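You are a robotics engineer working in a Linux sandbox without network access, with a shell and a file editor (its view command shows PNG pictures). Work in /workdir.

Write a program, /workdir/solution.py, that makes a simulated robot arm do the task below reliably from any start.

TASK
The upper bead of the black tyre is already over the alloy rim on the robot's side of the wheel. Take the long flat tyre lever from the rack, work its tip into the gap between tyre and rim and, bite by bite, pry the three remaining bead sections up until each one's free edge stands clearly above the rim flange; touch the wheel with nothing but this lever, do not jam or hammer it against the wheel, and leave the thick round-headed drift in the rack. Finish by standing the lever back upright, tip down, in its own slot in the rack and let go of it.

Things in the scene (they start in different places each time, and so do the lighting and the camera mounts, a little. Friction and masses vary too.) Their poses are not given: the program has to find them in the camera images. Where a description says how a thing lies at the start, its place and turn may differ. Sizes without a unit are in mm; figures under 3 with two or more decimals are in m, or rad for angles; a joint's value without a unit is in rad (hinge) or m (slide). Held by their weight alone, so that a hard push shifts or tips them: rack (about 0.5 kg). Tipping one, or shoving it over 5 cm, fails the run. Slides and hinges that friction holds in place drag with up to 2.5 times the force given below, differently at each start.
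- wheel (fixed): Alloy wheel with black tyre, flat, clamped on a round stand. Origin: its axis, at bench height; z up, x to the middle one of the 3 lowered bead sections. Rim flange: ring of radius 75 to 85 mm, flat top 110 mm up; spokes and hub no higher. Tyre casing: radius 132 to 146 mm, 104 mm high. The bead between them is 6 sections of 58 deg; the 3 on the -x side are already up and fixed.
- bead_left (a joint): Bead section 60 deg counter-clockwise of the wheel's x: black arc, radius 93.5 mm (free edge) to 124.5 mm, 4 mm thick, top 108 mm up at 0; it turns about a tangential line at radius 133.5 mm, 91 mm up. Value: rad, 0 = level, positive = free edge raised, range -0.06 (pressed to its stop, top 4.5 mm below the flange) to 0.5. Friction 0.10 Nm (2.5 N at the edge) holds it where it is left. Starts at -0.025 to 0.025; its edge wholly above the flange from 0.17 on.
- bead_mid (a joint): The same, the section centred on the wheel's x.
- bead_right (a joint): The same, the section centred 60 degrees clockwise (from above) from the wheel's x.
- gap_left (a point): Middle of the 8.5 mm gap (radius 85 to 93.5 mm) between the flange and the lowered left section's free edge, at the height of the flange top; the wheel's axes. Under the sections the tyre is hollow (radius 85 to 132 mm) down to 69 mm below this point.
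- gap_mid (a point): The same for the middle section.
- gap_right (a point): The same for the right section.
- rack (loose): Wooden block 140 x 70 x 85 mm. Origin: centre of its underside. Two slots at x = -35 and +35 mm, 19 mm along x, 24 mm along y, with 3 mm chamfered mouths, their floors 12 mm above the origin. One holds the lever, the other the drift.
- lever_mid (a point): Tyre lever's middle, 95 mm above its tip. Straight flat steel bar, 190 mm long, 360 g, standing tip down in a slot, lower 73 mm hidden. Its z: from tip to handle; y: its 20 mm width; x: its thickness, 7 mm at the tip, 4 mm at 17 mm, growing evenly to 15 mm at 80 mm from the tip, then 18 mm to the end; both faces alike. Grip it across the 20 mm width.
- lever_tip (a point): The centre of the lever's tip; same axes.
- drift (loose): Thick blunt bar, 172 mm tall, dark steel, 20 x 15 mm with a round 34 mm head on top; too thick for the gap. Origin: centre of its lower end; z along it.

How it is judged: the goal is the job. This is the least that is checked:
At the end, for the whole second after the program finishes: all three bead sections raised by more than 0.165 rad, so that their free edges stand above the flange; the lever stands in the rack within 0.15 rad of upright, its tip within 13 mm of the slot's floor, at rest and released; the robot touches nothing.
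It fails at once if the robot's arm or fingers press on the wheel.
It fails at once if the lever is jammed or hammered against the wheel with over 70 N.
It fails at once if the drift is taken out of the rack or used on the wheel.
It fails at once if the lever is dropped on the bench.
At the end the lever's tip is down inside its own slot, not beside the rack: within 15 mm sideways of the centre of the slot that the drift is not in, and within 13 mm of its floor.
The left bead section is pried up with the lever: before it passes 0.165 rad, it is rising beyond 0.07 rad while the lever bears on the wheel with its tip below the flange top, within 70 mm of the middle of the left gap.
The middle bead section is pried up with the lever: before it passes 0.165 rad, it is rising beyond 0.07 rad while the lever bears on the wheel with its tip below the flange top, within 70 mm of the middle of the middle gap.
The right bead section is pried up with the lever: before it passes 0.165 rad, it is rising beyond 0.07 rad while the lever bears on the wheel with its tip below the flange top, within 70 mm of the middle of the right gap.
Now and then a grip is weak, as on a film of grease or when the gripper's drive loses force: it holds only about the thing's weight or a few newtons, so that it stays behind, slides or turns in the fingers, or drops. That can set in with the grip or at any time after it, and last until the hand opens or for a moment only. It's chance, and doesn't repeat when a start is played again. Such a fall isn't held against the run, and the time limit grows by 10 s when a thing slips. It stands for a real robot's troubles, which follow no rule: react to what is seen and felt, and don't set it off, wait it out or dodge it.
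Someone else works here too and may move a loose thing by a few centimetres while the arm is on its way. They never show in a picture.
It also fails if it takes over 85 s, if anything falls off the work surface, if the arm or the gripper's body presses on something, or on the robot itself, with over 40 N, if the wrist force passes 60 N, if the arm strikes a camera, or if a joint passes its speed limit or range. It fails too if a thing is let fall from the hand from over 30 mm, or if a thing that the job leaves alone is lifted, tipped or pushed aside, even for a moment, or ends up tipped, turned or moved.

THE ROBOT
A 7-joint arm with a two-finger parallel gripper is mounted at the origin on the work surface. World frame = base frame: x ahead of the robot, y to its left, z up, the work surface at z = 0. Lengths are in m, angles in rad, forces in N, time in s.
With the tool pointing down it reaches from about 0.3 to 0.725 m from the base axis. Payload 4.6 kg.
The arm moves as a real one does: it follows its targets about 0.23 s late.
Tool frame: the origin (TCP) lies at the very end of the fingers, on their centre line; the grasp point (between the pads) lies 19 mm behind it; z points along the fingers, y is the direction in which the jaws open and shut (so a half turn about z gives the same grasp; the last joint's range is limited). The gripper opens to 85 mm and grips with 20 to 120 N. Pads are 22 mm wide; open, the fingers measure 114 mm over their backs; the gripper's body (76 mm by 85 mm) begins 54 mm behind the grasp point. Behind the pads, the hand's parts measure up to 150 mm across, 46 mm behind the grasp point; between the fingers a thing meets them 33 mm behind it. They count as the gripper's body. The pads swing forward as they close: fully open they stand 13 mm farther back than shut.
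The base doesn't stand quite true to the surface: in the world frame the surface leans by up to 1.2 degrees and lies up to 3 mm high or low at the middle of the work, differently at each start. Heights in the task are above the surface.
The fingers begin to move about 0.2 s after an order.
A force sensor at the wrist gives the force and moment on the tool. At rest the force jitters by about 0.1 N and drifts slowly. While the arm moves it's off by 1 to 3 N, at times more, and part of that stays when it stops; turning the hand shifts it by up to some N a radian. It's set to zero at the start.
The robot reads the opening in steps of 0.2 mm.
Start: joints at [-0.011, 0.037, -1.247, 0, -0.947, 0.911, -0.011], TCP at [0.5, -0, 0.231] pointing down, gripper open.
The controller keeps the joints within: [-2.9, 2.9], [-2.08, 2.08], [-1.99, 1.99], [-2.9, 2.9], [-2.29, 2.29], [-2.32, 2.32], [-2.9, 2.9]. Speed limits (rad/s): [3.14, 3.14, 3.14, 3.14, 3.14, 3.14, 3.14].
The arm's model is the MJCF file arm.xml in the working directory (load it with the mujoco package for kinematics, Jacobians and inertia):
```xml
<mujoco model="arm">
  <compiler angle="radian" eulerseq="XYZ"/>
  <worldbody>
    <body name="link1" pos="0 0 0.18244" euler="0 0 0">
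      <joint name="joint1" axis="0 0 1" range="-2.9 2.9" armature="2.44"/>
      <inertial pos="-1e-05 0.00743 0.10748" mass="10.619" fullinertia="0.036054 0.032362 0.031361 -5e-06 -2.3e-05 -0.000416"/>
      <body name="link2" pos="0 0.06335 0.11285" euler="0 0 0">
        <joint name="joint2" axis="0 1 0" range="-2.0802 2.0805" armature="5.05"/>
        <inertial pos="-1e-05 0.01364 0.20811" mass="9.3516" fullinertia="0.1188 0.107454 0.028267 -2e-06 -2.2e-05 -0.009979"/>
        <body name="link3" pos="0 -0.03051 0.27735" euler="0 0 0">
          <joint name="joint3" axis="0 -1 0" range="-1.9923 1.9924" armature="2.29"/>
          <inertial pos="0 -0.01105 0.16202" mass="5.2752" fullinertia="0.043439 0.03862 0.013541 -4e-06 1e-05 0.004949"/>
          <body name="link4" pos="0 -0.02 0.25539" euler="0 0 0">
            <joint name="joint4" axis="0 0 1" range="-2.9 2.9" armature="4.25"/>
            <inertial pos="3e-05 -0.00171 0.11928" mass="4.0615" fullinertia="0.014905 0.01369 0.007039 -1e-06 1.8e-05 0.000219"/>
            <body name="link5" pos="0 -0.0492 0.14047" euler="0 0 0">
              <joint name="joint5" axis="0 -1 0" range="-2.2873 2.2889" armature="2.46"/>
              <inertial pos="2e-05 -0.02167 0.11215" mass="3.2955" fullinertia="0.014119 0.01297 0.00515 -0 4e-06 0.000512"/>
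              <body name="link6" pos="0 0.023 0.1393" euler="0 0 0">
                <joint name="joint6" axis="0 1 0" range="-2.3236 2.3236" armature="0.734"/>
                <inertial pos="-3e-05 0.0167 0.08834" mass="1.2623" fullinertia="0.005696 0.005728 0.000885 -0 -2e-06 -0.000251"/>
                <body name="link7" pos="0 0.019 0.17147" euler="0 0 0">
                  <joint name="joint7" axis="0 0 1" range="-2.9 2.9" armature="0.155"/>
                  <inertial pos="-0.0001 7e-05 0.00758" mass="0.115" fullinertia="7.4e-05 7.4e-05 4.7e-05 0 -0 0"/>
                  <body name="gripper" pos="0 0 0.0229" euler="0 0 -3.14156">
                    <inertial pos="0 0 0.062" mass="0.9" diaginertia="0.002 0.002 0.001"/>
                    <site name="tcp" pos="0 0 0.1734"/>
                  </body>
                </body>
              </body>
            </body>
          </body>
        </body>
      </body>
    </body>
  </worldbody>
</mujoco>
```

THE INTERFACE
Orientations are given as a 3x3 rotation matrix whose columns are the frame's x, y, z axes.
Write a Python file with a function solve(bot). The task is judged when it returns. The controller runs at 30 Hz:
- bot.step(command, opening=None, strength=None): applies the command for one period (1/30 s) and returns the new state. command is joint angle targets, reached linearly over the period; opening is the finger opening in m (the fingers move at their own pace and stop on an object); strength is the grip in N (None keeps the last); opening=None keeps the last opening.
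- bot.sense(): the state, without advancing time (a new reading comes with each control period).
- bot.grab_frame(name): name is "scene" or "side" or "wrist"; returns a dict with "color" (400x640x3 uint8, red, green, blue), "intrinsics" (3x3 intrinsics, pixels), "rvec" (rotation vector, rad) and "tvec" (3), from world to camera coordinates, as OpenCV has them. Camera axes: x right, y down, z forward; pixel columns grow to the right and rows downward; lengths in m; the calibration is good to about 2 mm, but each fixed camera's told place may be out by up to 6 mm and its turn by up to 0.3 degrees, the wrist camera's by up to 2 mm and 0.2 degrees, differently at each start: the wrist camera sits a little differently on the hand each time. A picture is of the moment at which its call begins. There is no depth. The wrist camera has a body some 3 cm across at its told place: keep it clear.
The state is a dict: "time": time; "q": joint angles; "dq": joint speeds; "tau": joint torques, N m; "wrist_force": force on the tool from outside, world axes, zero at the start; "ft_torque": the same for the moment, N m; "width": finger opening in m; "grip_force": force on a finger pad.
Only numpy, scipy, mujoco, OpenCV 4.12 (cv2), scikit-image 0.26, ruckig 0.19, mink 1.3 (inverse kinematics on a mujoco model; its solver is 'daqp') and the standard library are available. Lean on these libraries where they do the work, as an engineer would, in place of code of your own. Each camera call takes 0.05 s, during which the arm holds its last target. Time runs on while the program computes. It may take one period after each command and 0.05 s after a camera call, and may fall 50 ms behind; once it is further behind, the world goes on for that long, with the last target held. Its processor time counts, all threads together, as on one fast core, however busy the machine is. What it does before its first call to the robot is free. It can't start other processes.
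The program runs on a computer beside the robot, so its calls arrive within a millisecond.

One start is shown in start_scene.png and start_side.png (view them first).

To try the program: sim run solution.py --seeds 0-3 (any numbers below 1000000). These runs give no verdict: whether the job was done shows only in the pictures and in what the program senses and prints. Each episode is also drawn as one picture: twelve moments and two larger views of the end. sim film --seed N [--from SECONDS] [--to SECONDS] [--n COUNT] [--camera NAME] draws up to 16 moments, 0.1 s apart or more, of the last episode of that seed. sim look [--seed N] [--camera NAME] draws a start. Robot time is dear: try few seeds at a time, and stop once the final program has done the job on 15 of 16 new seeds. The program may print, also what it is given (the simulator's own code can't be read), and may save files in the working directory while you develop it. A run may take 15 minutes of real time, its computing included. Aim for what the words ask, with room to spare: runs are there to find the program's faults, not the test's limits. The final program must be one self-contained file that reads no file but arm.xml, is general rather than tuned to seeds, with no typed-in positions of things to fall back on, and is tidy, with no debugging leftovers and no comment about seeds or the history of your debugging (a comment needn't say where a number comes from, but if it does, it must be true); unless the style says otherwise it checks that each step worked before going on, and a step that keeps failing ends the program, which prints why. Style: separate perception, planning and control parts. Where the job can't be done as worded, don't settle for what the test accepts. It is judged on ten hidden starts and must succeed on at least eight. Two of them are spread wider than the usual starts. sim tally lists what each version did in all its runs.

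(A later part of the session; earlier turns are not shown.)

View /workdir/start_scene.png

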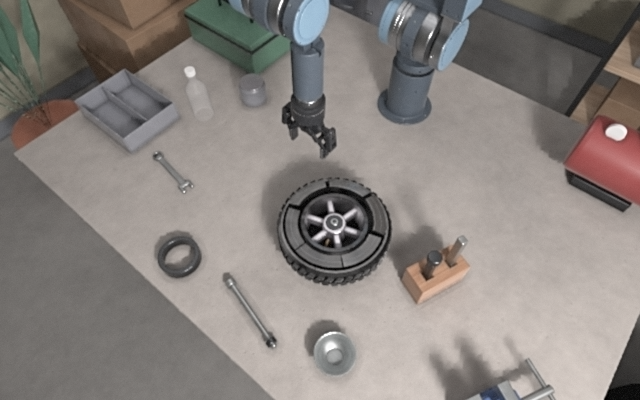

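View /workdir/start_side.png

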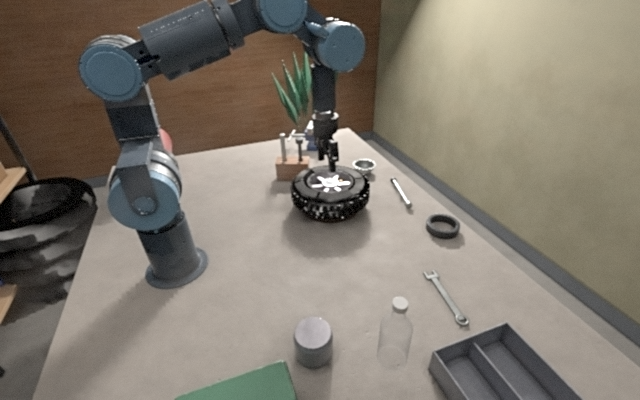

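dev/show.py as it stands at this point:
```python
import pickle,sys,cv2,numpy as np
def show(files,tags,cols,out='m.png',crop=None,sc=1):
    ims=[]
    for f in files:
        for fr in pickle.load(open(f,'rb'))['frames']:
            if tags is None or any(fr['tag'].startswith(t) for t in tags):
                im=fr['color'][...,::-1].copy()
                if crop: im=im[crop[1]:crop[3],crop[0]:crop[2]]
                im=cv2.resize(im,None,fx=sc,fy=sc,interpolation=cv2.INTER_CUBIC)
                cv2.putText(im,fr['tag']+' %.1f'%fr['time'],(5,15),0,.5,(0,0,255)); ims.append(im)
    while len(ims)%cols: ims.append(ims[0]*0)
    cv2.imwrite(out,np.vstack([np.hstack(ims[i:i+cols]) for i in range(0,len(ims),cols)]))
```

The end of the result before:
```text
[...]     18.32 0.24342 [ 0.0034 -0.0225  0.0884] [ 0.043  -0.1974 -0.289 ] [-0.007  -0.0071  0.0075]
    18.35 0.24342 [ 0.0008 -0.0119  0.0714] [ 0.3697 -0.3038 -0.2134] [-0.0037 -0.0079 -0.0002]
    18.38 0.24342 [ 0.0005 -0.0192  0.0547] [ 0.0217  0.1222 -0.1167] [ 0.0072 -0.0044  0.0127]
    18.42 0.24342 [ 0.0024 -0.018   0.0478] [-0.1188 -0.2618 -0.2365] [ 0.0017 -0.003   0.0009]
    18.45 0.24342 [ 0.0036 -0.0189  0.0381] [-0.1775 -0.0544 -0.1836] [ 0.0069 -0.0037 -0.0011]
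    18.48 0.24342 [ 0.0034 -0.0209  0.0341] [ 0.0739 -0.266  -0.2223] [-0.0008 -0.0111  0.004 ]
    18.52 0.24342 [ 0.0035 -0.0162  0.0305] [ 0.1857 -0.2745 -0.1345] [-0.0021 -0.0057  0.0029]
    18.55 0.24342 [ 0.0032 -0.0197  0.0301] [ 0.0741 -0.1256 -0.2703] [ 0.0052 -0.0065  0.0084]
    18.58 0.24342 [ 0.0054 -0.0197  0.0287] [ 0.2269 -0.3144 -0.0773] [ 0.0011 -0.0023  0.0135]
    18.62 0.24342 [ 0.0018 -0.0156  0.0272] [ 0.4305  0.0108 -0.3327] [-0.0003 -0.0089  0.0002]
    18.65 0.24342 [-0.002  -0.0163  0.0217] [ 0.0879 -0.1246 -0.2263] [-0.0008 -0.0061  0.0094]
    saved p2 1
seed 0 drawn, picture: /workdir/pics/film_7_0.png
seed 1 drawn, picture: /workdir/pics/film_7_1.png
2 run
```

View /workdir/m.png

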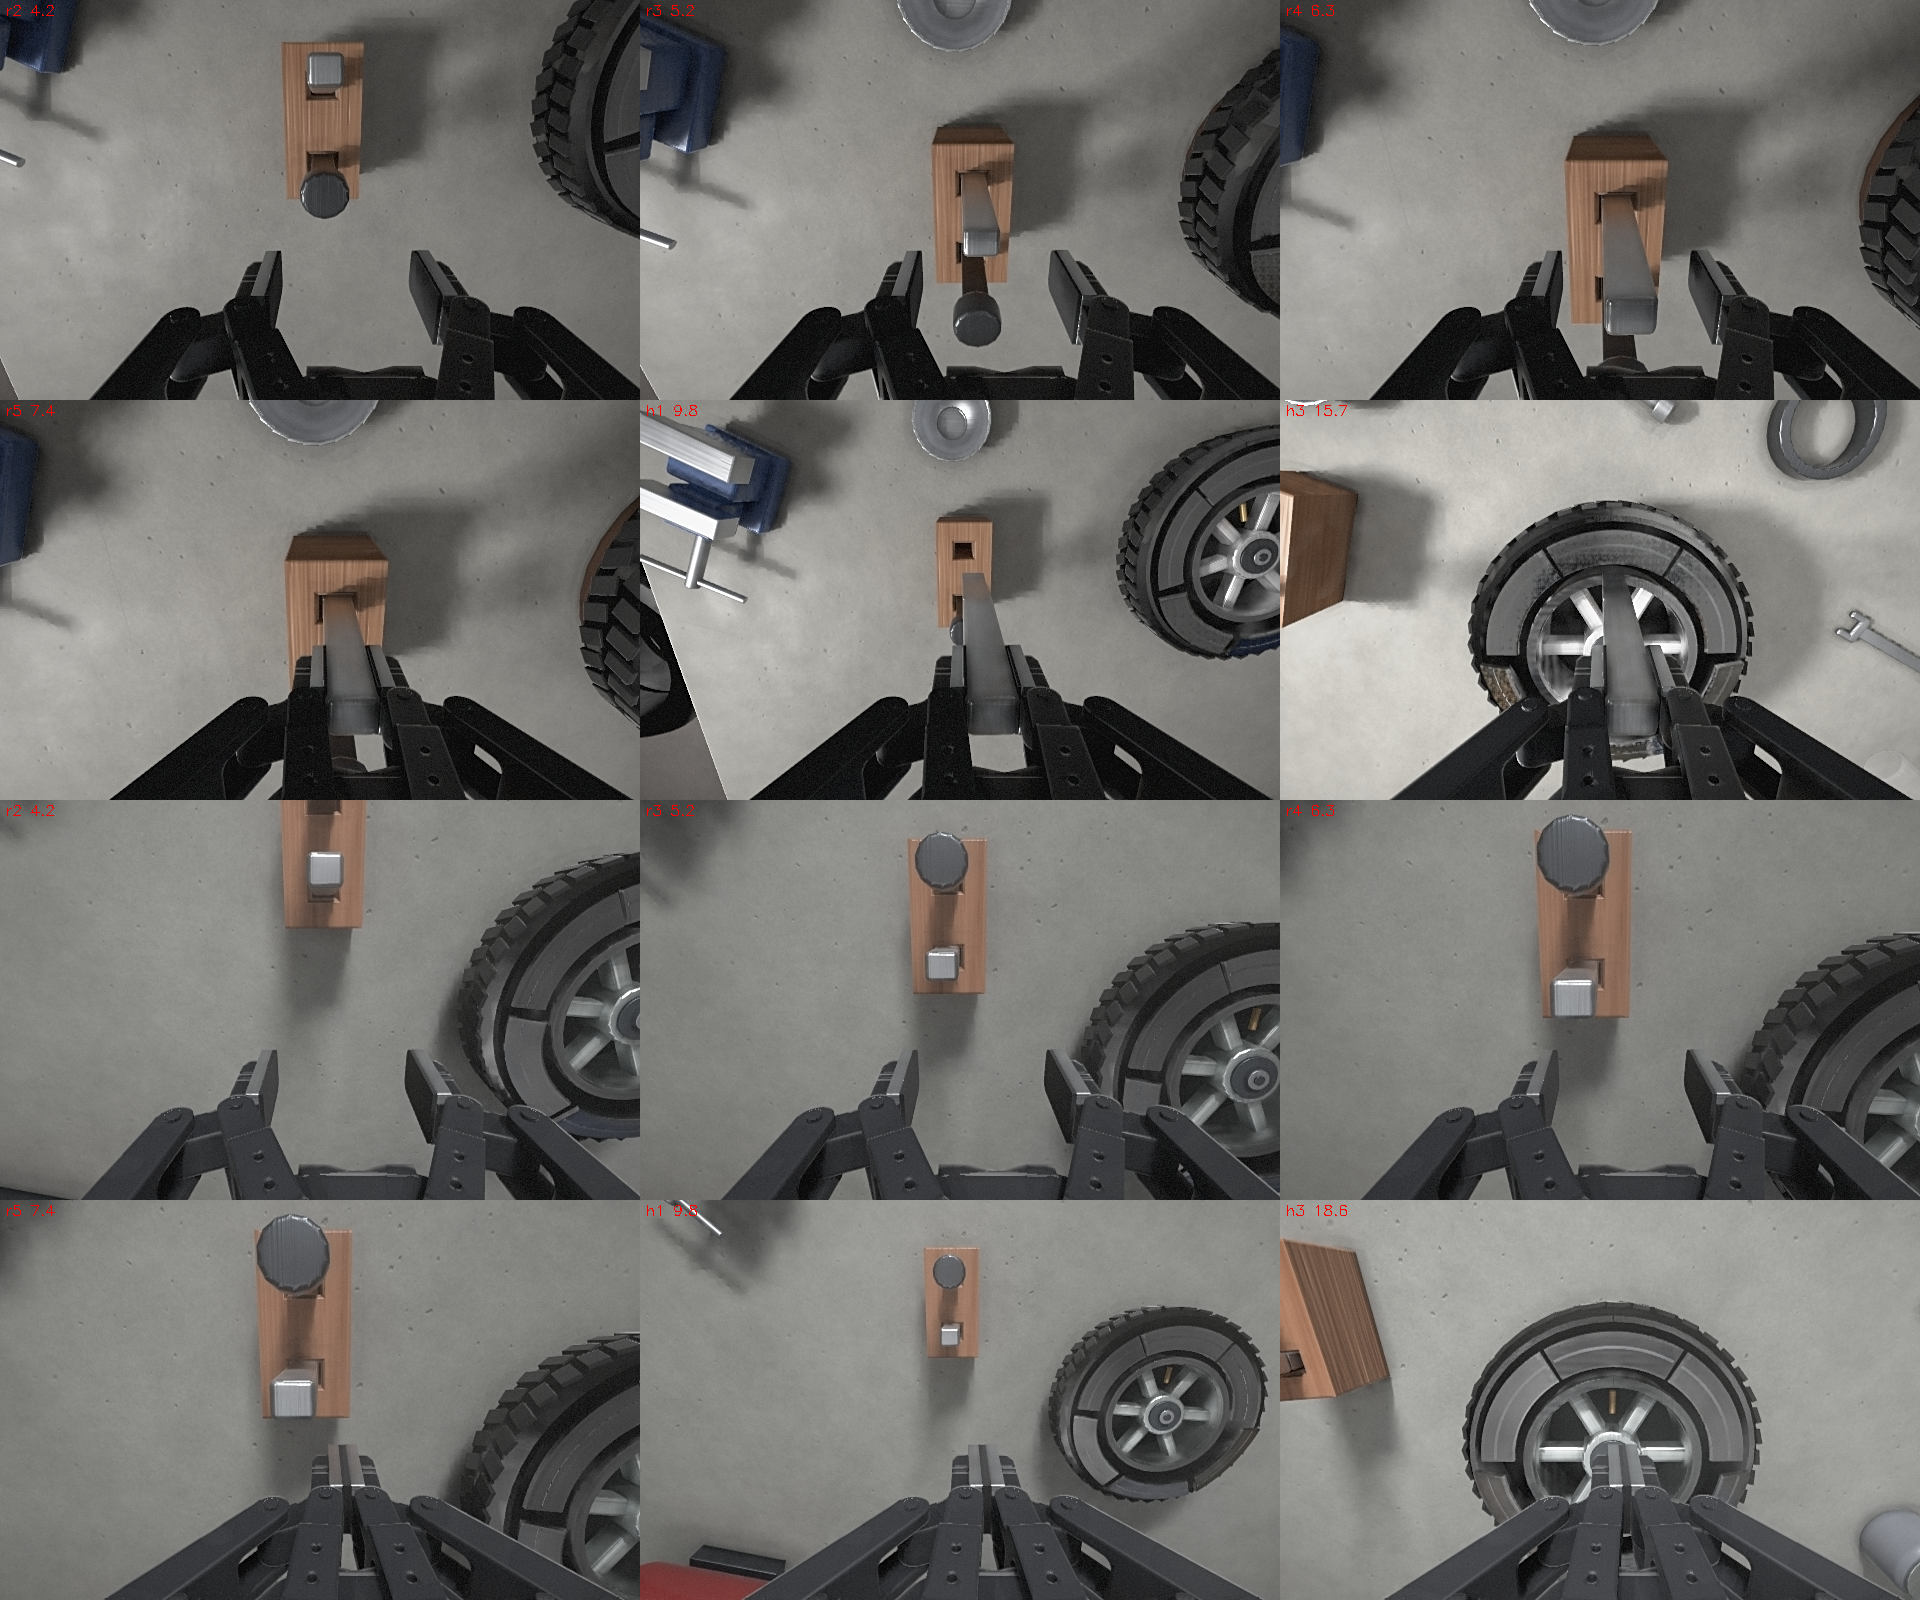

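```bash
cd /workdir/dev; cat > t3.py <<'E'
exec(open('base.py').read()+open('per.py').read())
from scipy import signal
for fn in ['p2_1.pkl','p2_0.pkl']:
    L=pickle.load(open(fn,'rb'))['log']
    t=np.array([l['time'] for l in L]); qc=np.array([l['qc'] for l in L]); q=np.array([l['q'] for l in L])
    tt=np.arange(0,t[-1],.002); tk=np.ravel(np.c_[t-DT+1e-6,t]); qk=np.stack([np.vstack([qc[:1],qc[:-1]]),qc],1).reshape(-1,7)
    for j in [0,1,2,5,6]:
        u=np.interp(tt,tk,qk[:,j])-qc[0,j]
        def f(x):
            y=u
            for T in x[1:]: a=np.exp(-.002/abs(T)); y=signal.lfilter([1-a],[1,-a],y)
            return np.interp(t-x[0],tt,y)+qc[0,j]-q[:,j]
        s=least_squares(f,[.05,.13,.03]); print(fn,j,s.x,s.fun.std())
L=pickle.load(open('p2_0.pkl','rb'))['log']
for l in L[-150:-60:2]: print('%.2f'%l['time'],l['cmd']*1000,(l['p']-l['cmd'])*1000,(l['q']-l['qc'])*1000)
E
python t3.py
```

```text
p2_1.pkl 0 [0.0336 0.1243 0.0632] 0.0002738929762801503
p2_1.pkl 1 [0.0319 0.1271 0.0635] 0.00029656292419772085
p2_1.pkl 2 [0.0317 0.1277 0.0625] 0.0004123539651599066
p2_1.pkl 5 [0.0283 0.1277 0.0661] 0.0002913846282504864
p2_1.pkl 6 [0.0254 0.1249 0.0712] 0.00017251830975862633
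p2_0.pkl 0 [0.0454 0.1311 0.0459] 0.00031010947027936974
p2_0.pkl 1 [0.0289 0.1211 0.0722] 0.0004659835518182322
p2_0.pkl 2 [0.0251 0.1206 0.0767] 0.000583621975996099
p2_0.pkl 5 [0.0285 0.1285 0.0657] 0.0004420848118524128
p2_0.pkl 6 [0.0282 0.1287 0.0654] 0.00023697370991046954
12.13 [652.4673  21.3936 274.3283] [ 0.6197  0.3713 27.1338] [ 0.7134 27.2875 79.1502 -0.2722 35.1687 86.9493  0.3176]
12.20 [652.4673  21.3936 270.9355] [ 0.5253  0.3334 21.8501] [ 0.6579 20.2302 60.719  -0.2683 30.7161 71.5216  0.1834]
12.27 [652.4673  21.3936 269.8594] [ 0.3766  0.3047 15.4705] [ 0.6235 13.0416 40.0763 -0.2723 26.2823 53.9961  0.0968]
12.33 [652.4673  21.3936 269.8119] [0.2228 0.2746 9.836 ] [ 0.5822  7.0737 22.3431 -0.269  22.5284 38.6694  0.0597]
12.40 [652.4673  21.3936 269.8119] [0.1434 0.2025 6.0436] [ 0.4803  2.9518 10.332  -0.2767 19.8372 27.9389  0.0296]
12.47 [652.4673  21.3936 269.8119] [0.1361 0.1254 3.7289] [ 0.3601  0.2727  2.8854 -0.2719 17.8609 20.8065  0.0217]
12.53 [652.4673  21.3936 269.8119] [0.1464 0.0564 2.3278] [ 0.2569 -1.3516 -1.5329 -0.2757 16.3182 16.1294  0.0128]
12.60 [652.4673  21.3936 269.8119] [ 0.1141 -0.002   1.5261] [ 0.168  -2.4575 -4.1846 -0.2744 15.0478 13.0655  0.0018]
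12.67 [652.4673  21.3936 269.8119] [-0.1168 -0.0587  0.879 ] [ 0.0922 -3.4658 -6.4664 -0.2778 13.9905 11.0202  0.0043]
12.73 [652.4673  21.3936 269.8119] [-0.2706 -0.085   0.4659] [ 0.0588 -3.8852 -7.5512 -0.2793 12.9953  9.6382 -0.0008]
12.80 [652.4673  21.3936 269.8119] [-0.2245 -0.0985  0.2945] [ 0.0322 -3.851  -7.6298 -0.2726 12.1888  8.5985  0.004 ]
12.87 [652.4673  21.3936 269.8119] [-0.1616 -0.1099  0.201 ] [ 0.0138 -3.6455 -7.3538 -0.2745 11.4505  7.8253  0.0069]
12.98 [652.4673  21.3936 269.6452] [-0.0958 -0.1196  0.2568] [-0.0032 -2.4839 -4.9251 -0.2747  8.3634  5.9691  0.0024]
13.05 [652.4673  21.3936 269.3119] [-0.0751 -0.1205  0.5331] [-0.0058 -2.1556 -4.0033 -0.274   8.5301  6.7342  0.0041]
13.12 [652.4673  21.3936 268.9785] [-0.0093 -0.1219  0.7553] [-0.0076 -1.9262 -3.3281 -0.2781  8.7469  7.2622  0.0023]
13.18 [652.4673  21.3936 268.6452] [-0.0082 -0.1185  0.8807] [-0.002  -1.73   -2.815  -0.2786  8.6997  7.5668  0.0022]
13.25 [652.4673  21.3936 268.3119] [-0.0069 -0.1123  0.9604] [-0.0004 -1.5671 -2.3967 -0.2663  8.5099  7.6508  0.0015]
13.32 [652.4673  21.3936 267.9785] [-0.0112 -0.0707  1.0121] [-0.0068 -1.4326 -2.0489 -0.1572  8.2463  7.6196  0.0021]
13.38 [652.4673  21.3936 267.6452] [-0.0115 -0.0304  1.0345] [-0.003  -1.296  -1.7437 -0.0675  7.9362  7.4961 -0.0011]
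13.45 [652.4673  21.3936 267.3119] [-0.0115 -0.027   1.0537] [-0.0067 -1.1799 -1.4666 -0.0535  7.6044  7.3307  0.0035]
13.52 [652.4673  21.3936 266.9785] [-0.0091 -0.0236  1.0668] [-0.0004 -1.076  -1.216  -0.0554  7.2668  7.1339  0.0017]
13.58 [652.4673  21.3936 266.6452] [-0.0062 -0.0171  1.072 ] [-0.0055 -0.9747 -0.9865 -0.0324  6.9389  6.9308 -0.0008]
13.65 [652.4673  21.3936 266.3119] [-0.0101 -0.0124  1.0737] [-0.0003 -0.8834 -0.7769 -0.0289  6.6102  6.7314 -0.0011]
13.72 [652.4673  21.3936 265.9785] [-0.0091 -0.0091  1.0864] [-0.002  -0.8042 -0.5671 -0.0186  6.3036  6.5435  0.0053]
13.78 [652.4673  21.3936 265.6452] [-0.0082 -0.0062  1.0811] [-0.     -0.7139 -0.3831 -0.0149  6.0136  6.3539 -0.0006]
13.85 [652.4673  21.3936 265.3119] [-0.0081 -0.0111  1.0843] [-0.0056 -0.6369 -0.201  -0.0178  5.7288  6.1723  0.0032]
13.92 [652.4673  21.3936 264.9785] [-0.0087 -0.0069  1.0807] [-0.0044 -0.5572 -0.0338 -0.0096  5.4634  6.0018  0.0059]
13.98 [652.4673  21.3936 264.6452] [-0.0044 -0.0117  1.0861] [-0.0097 -0.497   0.1205 -0.0132  5.2184  5.833  -0.0003]
14.05 [652.4673  21.3936 264.3119] [-0.0012  0.0016  1.0908] [ 0.0023 -0.4241  0.2879 -0.0005  4.9798  5.6811 -0.0056]
14.12 [652.4673  21.3936 263.9785] [ 0.0183 -0.0067  1.13  ] [-0.0045 -0.3725  0.4918 -0.0107  4.7566  5.5309  0.0023]
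14.18 [652.4673  21.3936 263.6452] [ 0.0443 -0.0049  1.1779] [-0.0046 -0.3064  0.7279 -0.0076  4.5472  5.3997 -0.0047]
14.25 [652.4673  21.3936 263.3119] [0.0852 0.0004 1.2561] [-0.003  -0.2569  1.0006 -0.0001  4.3449  5.2633  0.0063]
14.32 [652.4673  21.3936 262.9785] [ 0.1307 -0.001   1.3497] [-0.0034 -0.2033  1.3045 -0.0053  4.1589  5.1551  0.0068]
14.38 [652.4673  21.3936 262.6452] [0.1969 0.0015 1.4717] [-0.0022 -0.1655  1.6408 -0.005   3.985   5.0283 -0.    ]
14.45 [652.4673  21.3936 262.3119] [0.2657 0.0028 1.5925] [-0.0053 -0.1098  1.9958 -0.0012  3.8187  4.9156  0.0023]
14.52 [652.4673  21.3936 261.9785] [0.3005 0.0022 1.6656] [-0.0049 -0.0992  2.1926 -0.0051  3.6736  4.8077  0.0011]
14.58 [652.4673  21.3936 261.6452] [0.2365 0.0042 1.5516] [ 0.0023 -0.044   2.0808 -0.0078  3.5162  4.7264  0.0077]
14.65 [652.4673  21.3936 261.3119] [ 0.1658 -0.0029  1.4116] [-0.0088  0.0111  1.9173 -0.0033  3.3601  4.6275 -0.003 ]
14.72 [652.4673  21.3936 260.9785] [0.1105 0.0003 1.3119] [-0.0016  0.0466  1.8022 -0.0039  3.2259  4.5462 -0.0019]
14.78 [652.4673  21.3936 260.6452] [ 0.078  -0.0034  1.2345] [-0.0039  0.0922  1.7397 -0.007   3.1074  4.4576 -0.0004]
14.85 [652.4673  21.3936 260.3119] [0.0521 0.0025 1.1697] [-0.0015  0.1506  1.7196  0.0046  2.9864  4.3775  0.0013]
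14.92 [652.4673  21.3936 259.9785] [0.0323 0.0033 1.1269] [0.0031 0.1955 1.7202 0.0005 2.884  4.3176 0.0086]
14.98 [652.4673  21.3936 259.8119] [0.1293 0.0028 1.0887] [-0.0005  0.1212  1.5573 -0.0007  2.853   3.9089 -0.0028]
15.05 [652.4673  21.3936 259.8119] [0.2603 0.0134 1.0397] [ 0.0043 -0.088   1.187   0.0093  2.868   3.3166 -0.0082]
15.12 [652.4673  21.3936 259.8119] [0.3164 0.012  1.0176] [ 0.0004 -0.3473  0.8283  0.0088  2.7943  2.8444  0.0023]
```

```bash
cd /workdir/dev; cat > t4.py <<'E'
exec(open('base.py').read()+open('per.py').read())
m=mujoco.MjModel.from_xml_path('../arm.xml'); cfg=mink.Configuration(m)
q0=np.array([-0.011,0.037,-1.247,0,-0.947,0.911,-0.011])
task=mink.FrameTask('tcp','site',1.0,0.3); post=mink.PostureTask(m,3e-3); post.set_target(q0)
def ik(p,R,n=3):
    task.set_target(mink.SE3.from_rotation_and_translation(mink.SO3.from_matrix(R),p))
    for _ in range(n): cfg.integrate_inplace(mink.solve_ik(cfg,[task,post],DT,'daqp',1e-6),DT)
    return np.linalg.norm(task.compute_error(cfg)[:3])*1000
for W in [(.42,0),(.46,.03),(.52,-.12),(.58,-.07),(.64,0)]:
  for h in [-85,-60,0,25,60,85]:
    cfg.update(q0); R0=rz(np.radians(h)); F=np.r_[W,.11]+R0@[.089,0,0]
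    for u in np.linspace(0,1,30): e0=ik(np.array([.5,0,.231])*(1-u)+u*(F+[0,0,.165]),down(np.radians(h)*u))
    qa=cfg.q.copy(); Q=[]
    for al in np.radians(np.linspace(0,48,49)):
        R=R0@Rot.from_rotvec([0,-al,0]).as_matrix(); e=ik(F+R@[0,0,.105],R@down(0)); Q.append(cfg.q.copy())
    X=cfg.data.xpos
    print(W,h,'%.2f %.2f'%(e0,e),qa.round(2),cfg.q.round(2),'rate %.1f'%(abs(np.diff(Q,axis=0)).max()*57.3),X[5].round(2),X[6].round(2))
E
python t4.py
```

```text
(0.42, 0) -85 0.02 0.05 [-0.22 -0.14 -1.3   0.   -1.05  0.93  1.27] [ 0.73  0.07 -1.63 -0.69 -1.04  0.9   2.12] rate 1.4 [0.33 0.26 0.55] [0.41 0.25 0.44]
(0.42, 0) -60 0.01 0.08 [-0.18 -0.04 -1.22  0.   -1.    0.96  0.87] [ 0.89 -0.31 -1.99 -0.79 -1.13  0.64  1.9 ] rate 1.4 [0.21 0.23 0.55] [0.3  0.22 0.44]
(0.42, 0) 0 0.01 14.67 [-0.01  0.08 -1.12  0.   -0.93  1.01 -0.01] [-0.04 -0.47 -1.99  0.04 -2.29 -1.45 -0.05] rate 13.3 [ 0.27 -0.05  0.56] [ 0.18 -0.02  0.45]
(0.42, 0) 25 0.01 8.38 [ 0.06  0.06 -1.14 -0.   -0.94  1.   -0.37] [-0.91 -0.27 -1.99  0.82 -2.29 -0.96 -1.53] rate 10.2 [ 0.18 -0.26  0.47] [ 0.19 -0.12  0.43]
(0.42, 0) 60 0.01 0.07 [ 0.15 -0.04 -1.22 -0.   -1.    0.96 -0.89] [-0.93 -0.34 -1.99  0.78 -1.12  0.7  -1.91] rate 1.5 [ 0.16 -0.25  0.49] [ 0.28 -0.23  0.41]
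(0.42, 0) 85 0.02 0.05 [ 0.19 -0.14 -1.3  -0.   -1.05  0.93 -1.29] [-0.76  0.06 -1.62  0.68 -1.05  0.92 -2.13] rate 1.4 [ 0.28 -0.3   0.5 ] [ 0.39 -0.27  0.41]
(0.46, 0.03) -85 0.02 0.04 [-0.14 -0.03 -1.22  0.   -0.99  0.96  1.35] [ 0.72  0.23 -1.46 -0.7  -1.    0.94  2.11] rate 1.3 [0.36 0.28 0.55] [0.45 0.28 0.44]
(0.46, 0.03) -60 0.02 0.06 [-0.1   0.07 -1.12  0.   -0.94  1.01  0.94] [ 0.84 -0.18 -1.89 -0.79 -0.96  0.75  1.89] rate 1.3 [0.25 0.24 0.55] [0.34 0.25 0.44]
(0.46, 0.03) 0 0.02 2.92 [ 0.04  0.21 -1.    0.   -0.86  1.08  0.04] [ 0.24 -0.33 -1.99 -0.27 -2.29 -1.6   0.37] rate 12.4 [0.3  0.04 0.54] [0.21 0.01 0.44]
(0.46, 0.03) 25 0.02 1.70 [ 0.11  0.19 -1.01 -0.   -0.87  1.07 -0.32] [-0.72 -0.21 -1.99  0.85 -2.29 -1.16 -1.44] rate 9.6 [ 0.23 -0.23  0.45] [ 0.22 -0.09  0.42]
(0.46, 0.03) 60 0.01 0.06 [ 0.2   0.1  -1.1  -0.   -0.92  1.02 -0.85] [-0.78 -0.32 -1.99  0.81 -1.    0.7  -1.82] rate 1.4 [ 0.2  -0.23  0.48] [ 0.32 -0.21  0.41]
(0.46, 0.03) 85 0.02 0.04 [ 0.24 -0.   -1.19 -0.   -0.98  0.98 -1.25] [-0.66  0.11 -1.57  0.72 -1.01  0.89 -2.06] rate 1.3 [ 0.32 -0.28  0.5 ] [ 0.43 -0.24  0.41]
(0.52, -0.12) -85 0.03 0.04 [-0.39  0.27 -0.94  0.   -0.82  1.11  1.1 ] [ 0.41  0.17 -1.54 -0.79 -0.92  0.79  1.9 ] rate 1.1 [0.42 0.16 0.55] [0.5  0.13 0.44]
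(0.52, -0.12) -60 0.04 0.06 [-0.35  0.37 -0.84  0.   -0.76  1.18  0.7 ] [ 0.45 -0.27 -1.99 -0.85 -0.86  0.55  1.63] rate 1.5 [0.3  0.12 0.54] [0.4  0.1  0.44]
(0.52, -0.12) 0 0.05 0.30 [-0.2   0.45 -0.75 -0.   -0.71  1.23 -0.2 ] [-0.77 -0.39 -1.99  0.67 -1.69 -0.71 -0.98] rate 6.3 [ 0.19 -0.22  0.51] [ 0.25 -0.13  0.42]
(0.52, -0.12) 25 0.04 0.11 [-0.15  0.4  -0.81 -0.   -0.74  1.2  -0.58] [-0.97 -0.33 -1.99  0.84 -1.17  0.22 -1.53] rate 3.0 [ 0.15 -0.26  0.49] [ 0.27 -0.24  0.41]
(0.52, -0.12) 60 0.03 0.04 [-0.09  0.26 -0.94 -0.   -0.83  1.11 -1.13] [-0.89  0.17 -1.53  0.78 -0.91  0.85 -1.92] rate 1.1 [ 0.26 -0.35  0.49] [ 0.38 -0.35  0.41]
(0.52, -0.12) 85 0.03 0.04 [-0.07  0.14 -1.06 -0.   -0.9   1.04 -1.55] [-0.78  0.55 -1.06  0.7  -0.91  1.13 -2.1 ] rate 1.1 [ 0.37 -0.4   0.49] [ 0.49 -0.39  0.41]
(0.58, -0.07) -85 0.05 0.03 [-0.27  0.41 -0.8   0.   -0.74  1.2   1.21] [ 0.45  0.41 -1.27 -0.79 -0.87  0.88  1.9 ] rate 1.0 [0.47 0.2  0.54] [0.56 0.18 0.44]
(0.58, -0.07) -60 0.06 0.05 [-0.24  0.53 -0.67  0.   -0.65  1.29  0.81] [ 0.48 -0.01 -1.75 -0.85 -0.82  0.6   1.67] rate 1.5 [0.36 0.16 0.54] [0.46 0.15 0.44]
(0.58, -0.07) 0 0.10 0.16 [-0.11  0.65 -0.53 -0.   -0.55  1.41 -0.11] [-0.4  -0.43 -1.99  0.4  -1.28 -0.45 -0.55] rate 4.8 [ 0.25 -0.14  0.53] [ 0.31 -0.09  0.42]
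(0.58, -0.07) 25 0.08 0.10 [-0.06  0.61 -0.58 -0.   -0.59  1.36 -0.49] [-0.73 -0.32 -1.99  0.82 -0.97  0.23 -1.37] rate 3.5 [ 0.21 -0.22  0.48] [ 0.33 -0.19  0.41]
(0.58, -0.07) 60 0.05 0.04 [ 0.    0.46 -0.74 -0.   -0.7   1.24 -1.04] [-0.74  0.21 -1.49  0.81 -0.86  0.79 -1.81] rate 1.1 [ 0.32 -0.32  0.48] [ 0.44 -0.31  0.41]
(0.58, -0.07) 85 0.04 0.04 [ 0.02  0.33 -0.87 -0.   -0.78  1.15 -1.46] [-0.66  0.61 -0.99  0.74 -0.85  1.11 -2.  ] rate 1.0 [ 0.42 -0.36  0.48] [ 0.55 -0.34  0.41]
(0.64, 0) -85 0.08 0.04 [-0.14  0.57 -0.62  0.   -0.62  1.34  1.34] [ 0.49  0.68 -0.93 -0.79 -0.78  1.06  1.88] rate 1.0 [0.51 0.25 0.53] [0.62 0.25 0.44]
(0.64, 0) -60 0.13 0.04 [-0.12  0.73 -0.44  0.   -0.49  1.48  0.93] [ 0.54  0.27 -1.45 -0.84 -0.79  0.69  1.7 ] rate 1.8 [0.42 0.22 0.54] [0.52 0.22 0.44]
(0.64, 0) 0 0.56 0.07 [-0.01  1.   -0.13  0.   -0.23  1.78 -0.01] [-0.02 -0.38 -1.99  0.03 -0.87 -0.18 -0.03] rate 9.5 [ 0.29 -0.04  0.54] [ 0.38 -0.02  0.43]
(0.64, 0) 25 0.32 0.07 [ 0.04  0.93 -0.22  0.   -0.29  1.7  -0.39] [-0.43 -0.29 -1.99  0.76 -0.68  0.29 -1.16] rate 5.6 [ 0.27 -0.15  0.48] [ 0.4  -0.12  0.41]
(0.64, 0) 60 0.13 0.04 [ 0.1   0.73 -0.44 -0.   -0.49  1.48 -0.94] [-0.57  0.26 -1.44  0.84 -0.8   0.71 -1.7 ] rate 1.8 [ 0.38 -0.26  0.47] [ 0.5  -0.24  0.41]
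(0.64, 0) 85 0.08 0.04 [ 0.13  0.57 -0.62 -0.   -0.62  1.34 -1.36] [-0.52  0.68 -0.92  0.79 -0.79  1.08 -1.88] rate 1.0 [ 0.48 -0.3   0.47] [ 0.61 -0.27  0.41]
```

```bash
cd /workdir/dev; python -c "
from show import *
show(['p2_0.pkl'],['r5','h'],5,'../m.png',crop=(290,140,410,360),sc=3)"
```

View /workdir/m.png

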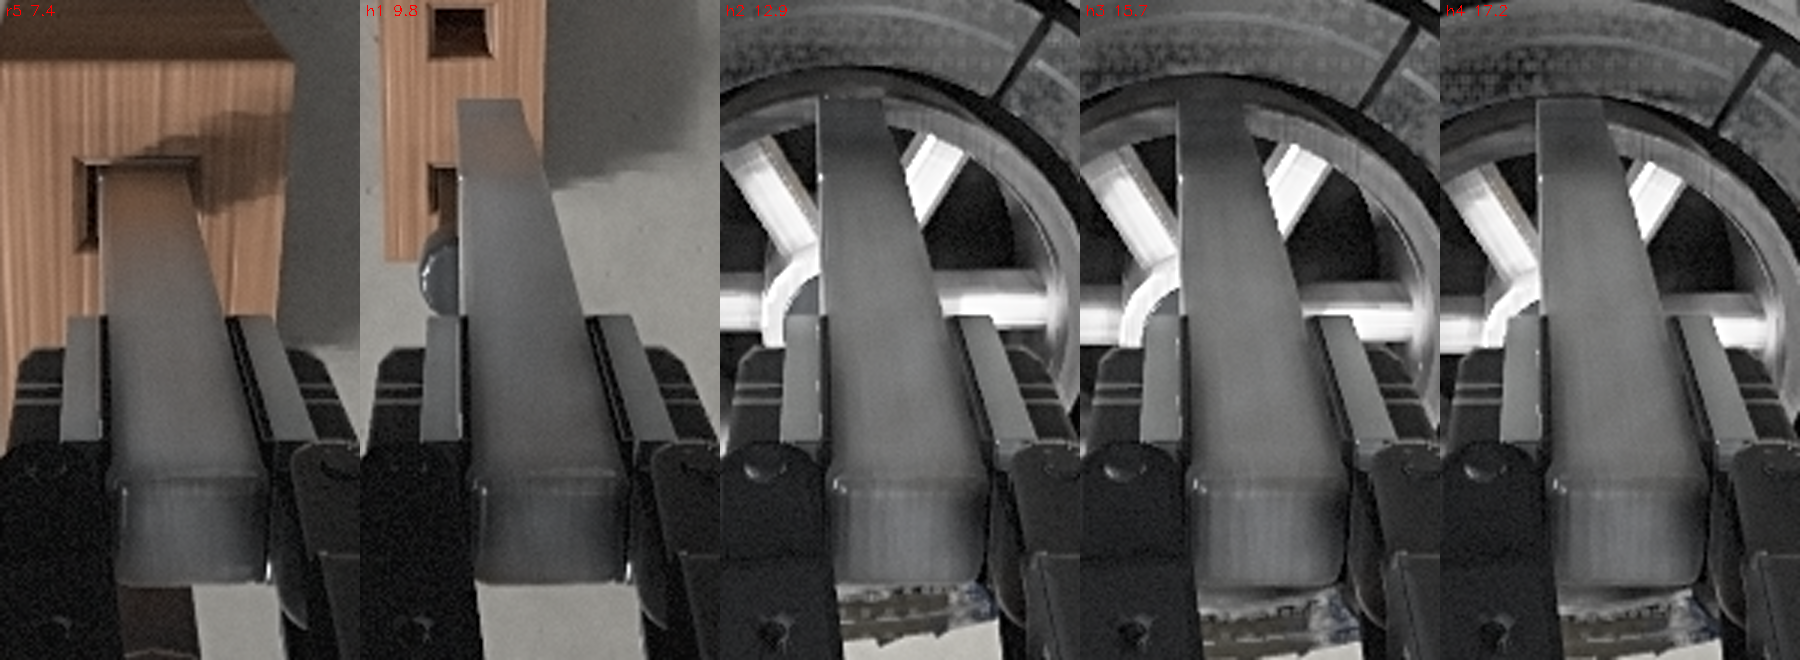

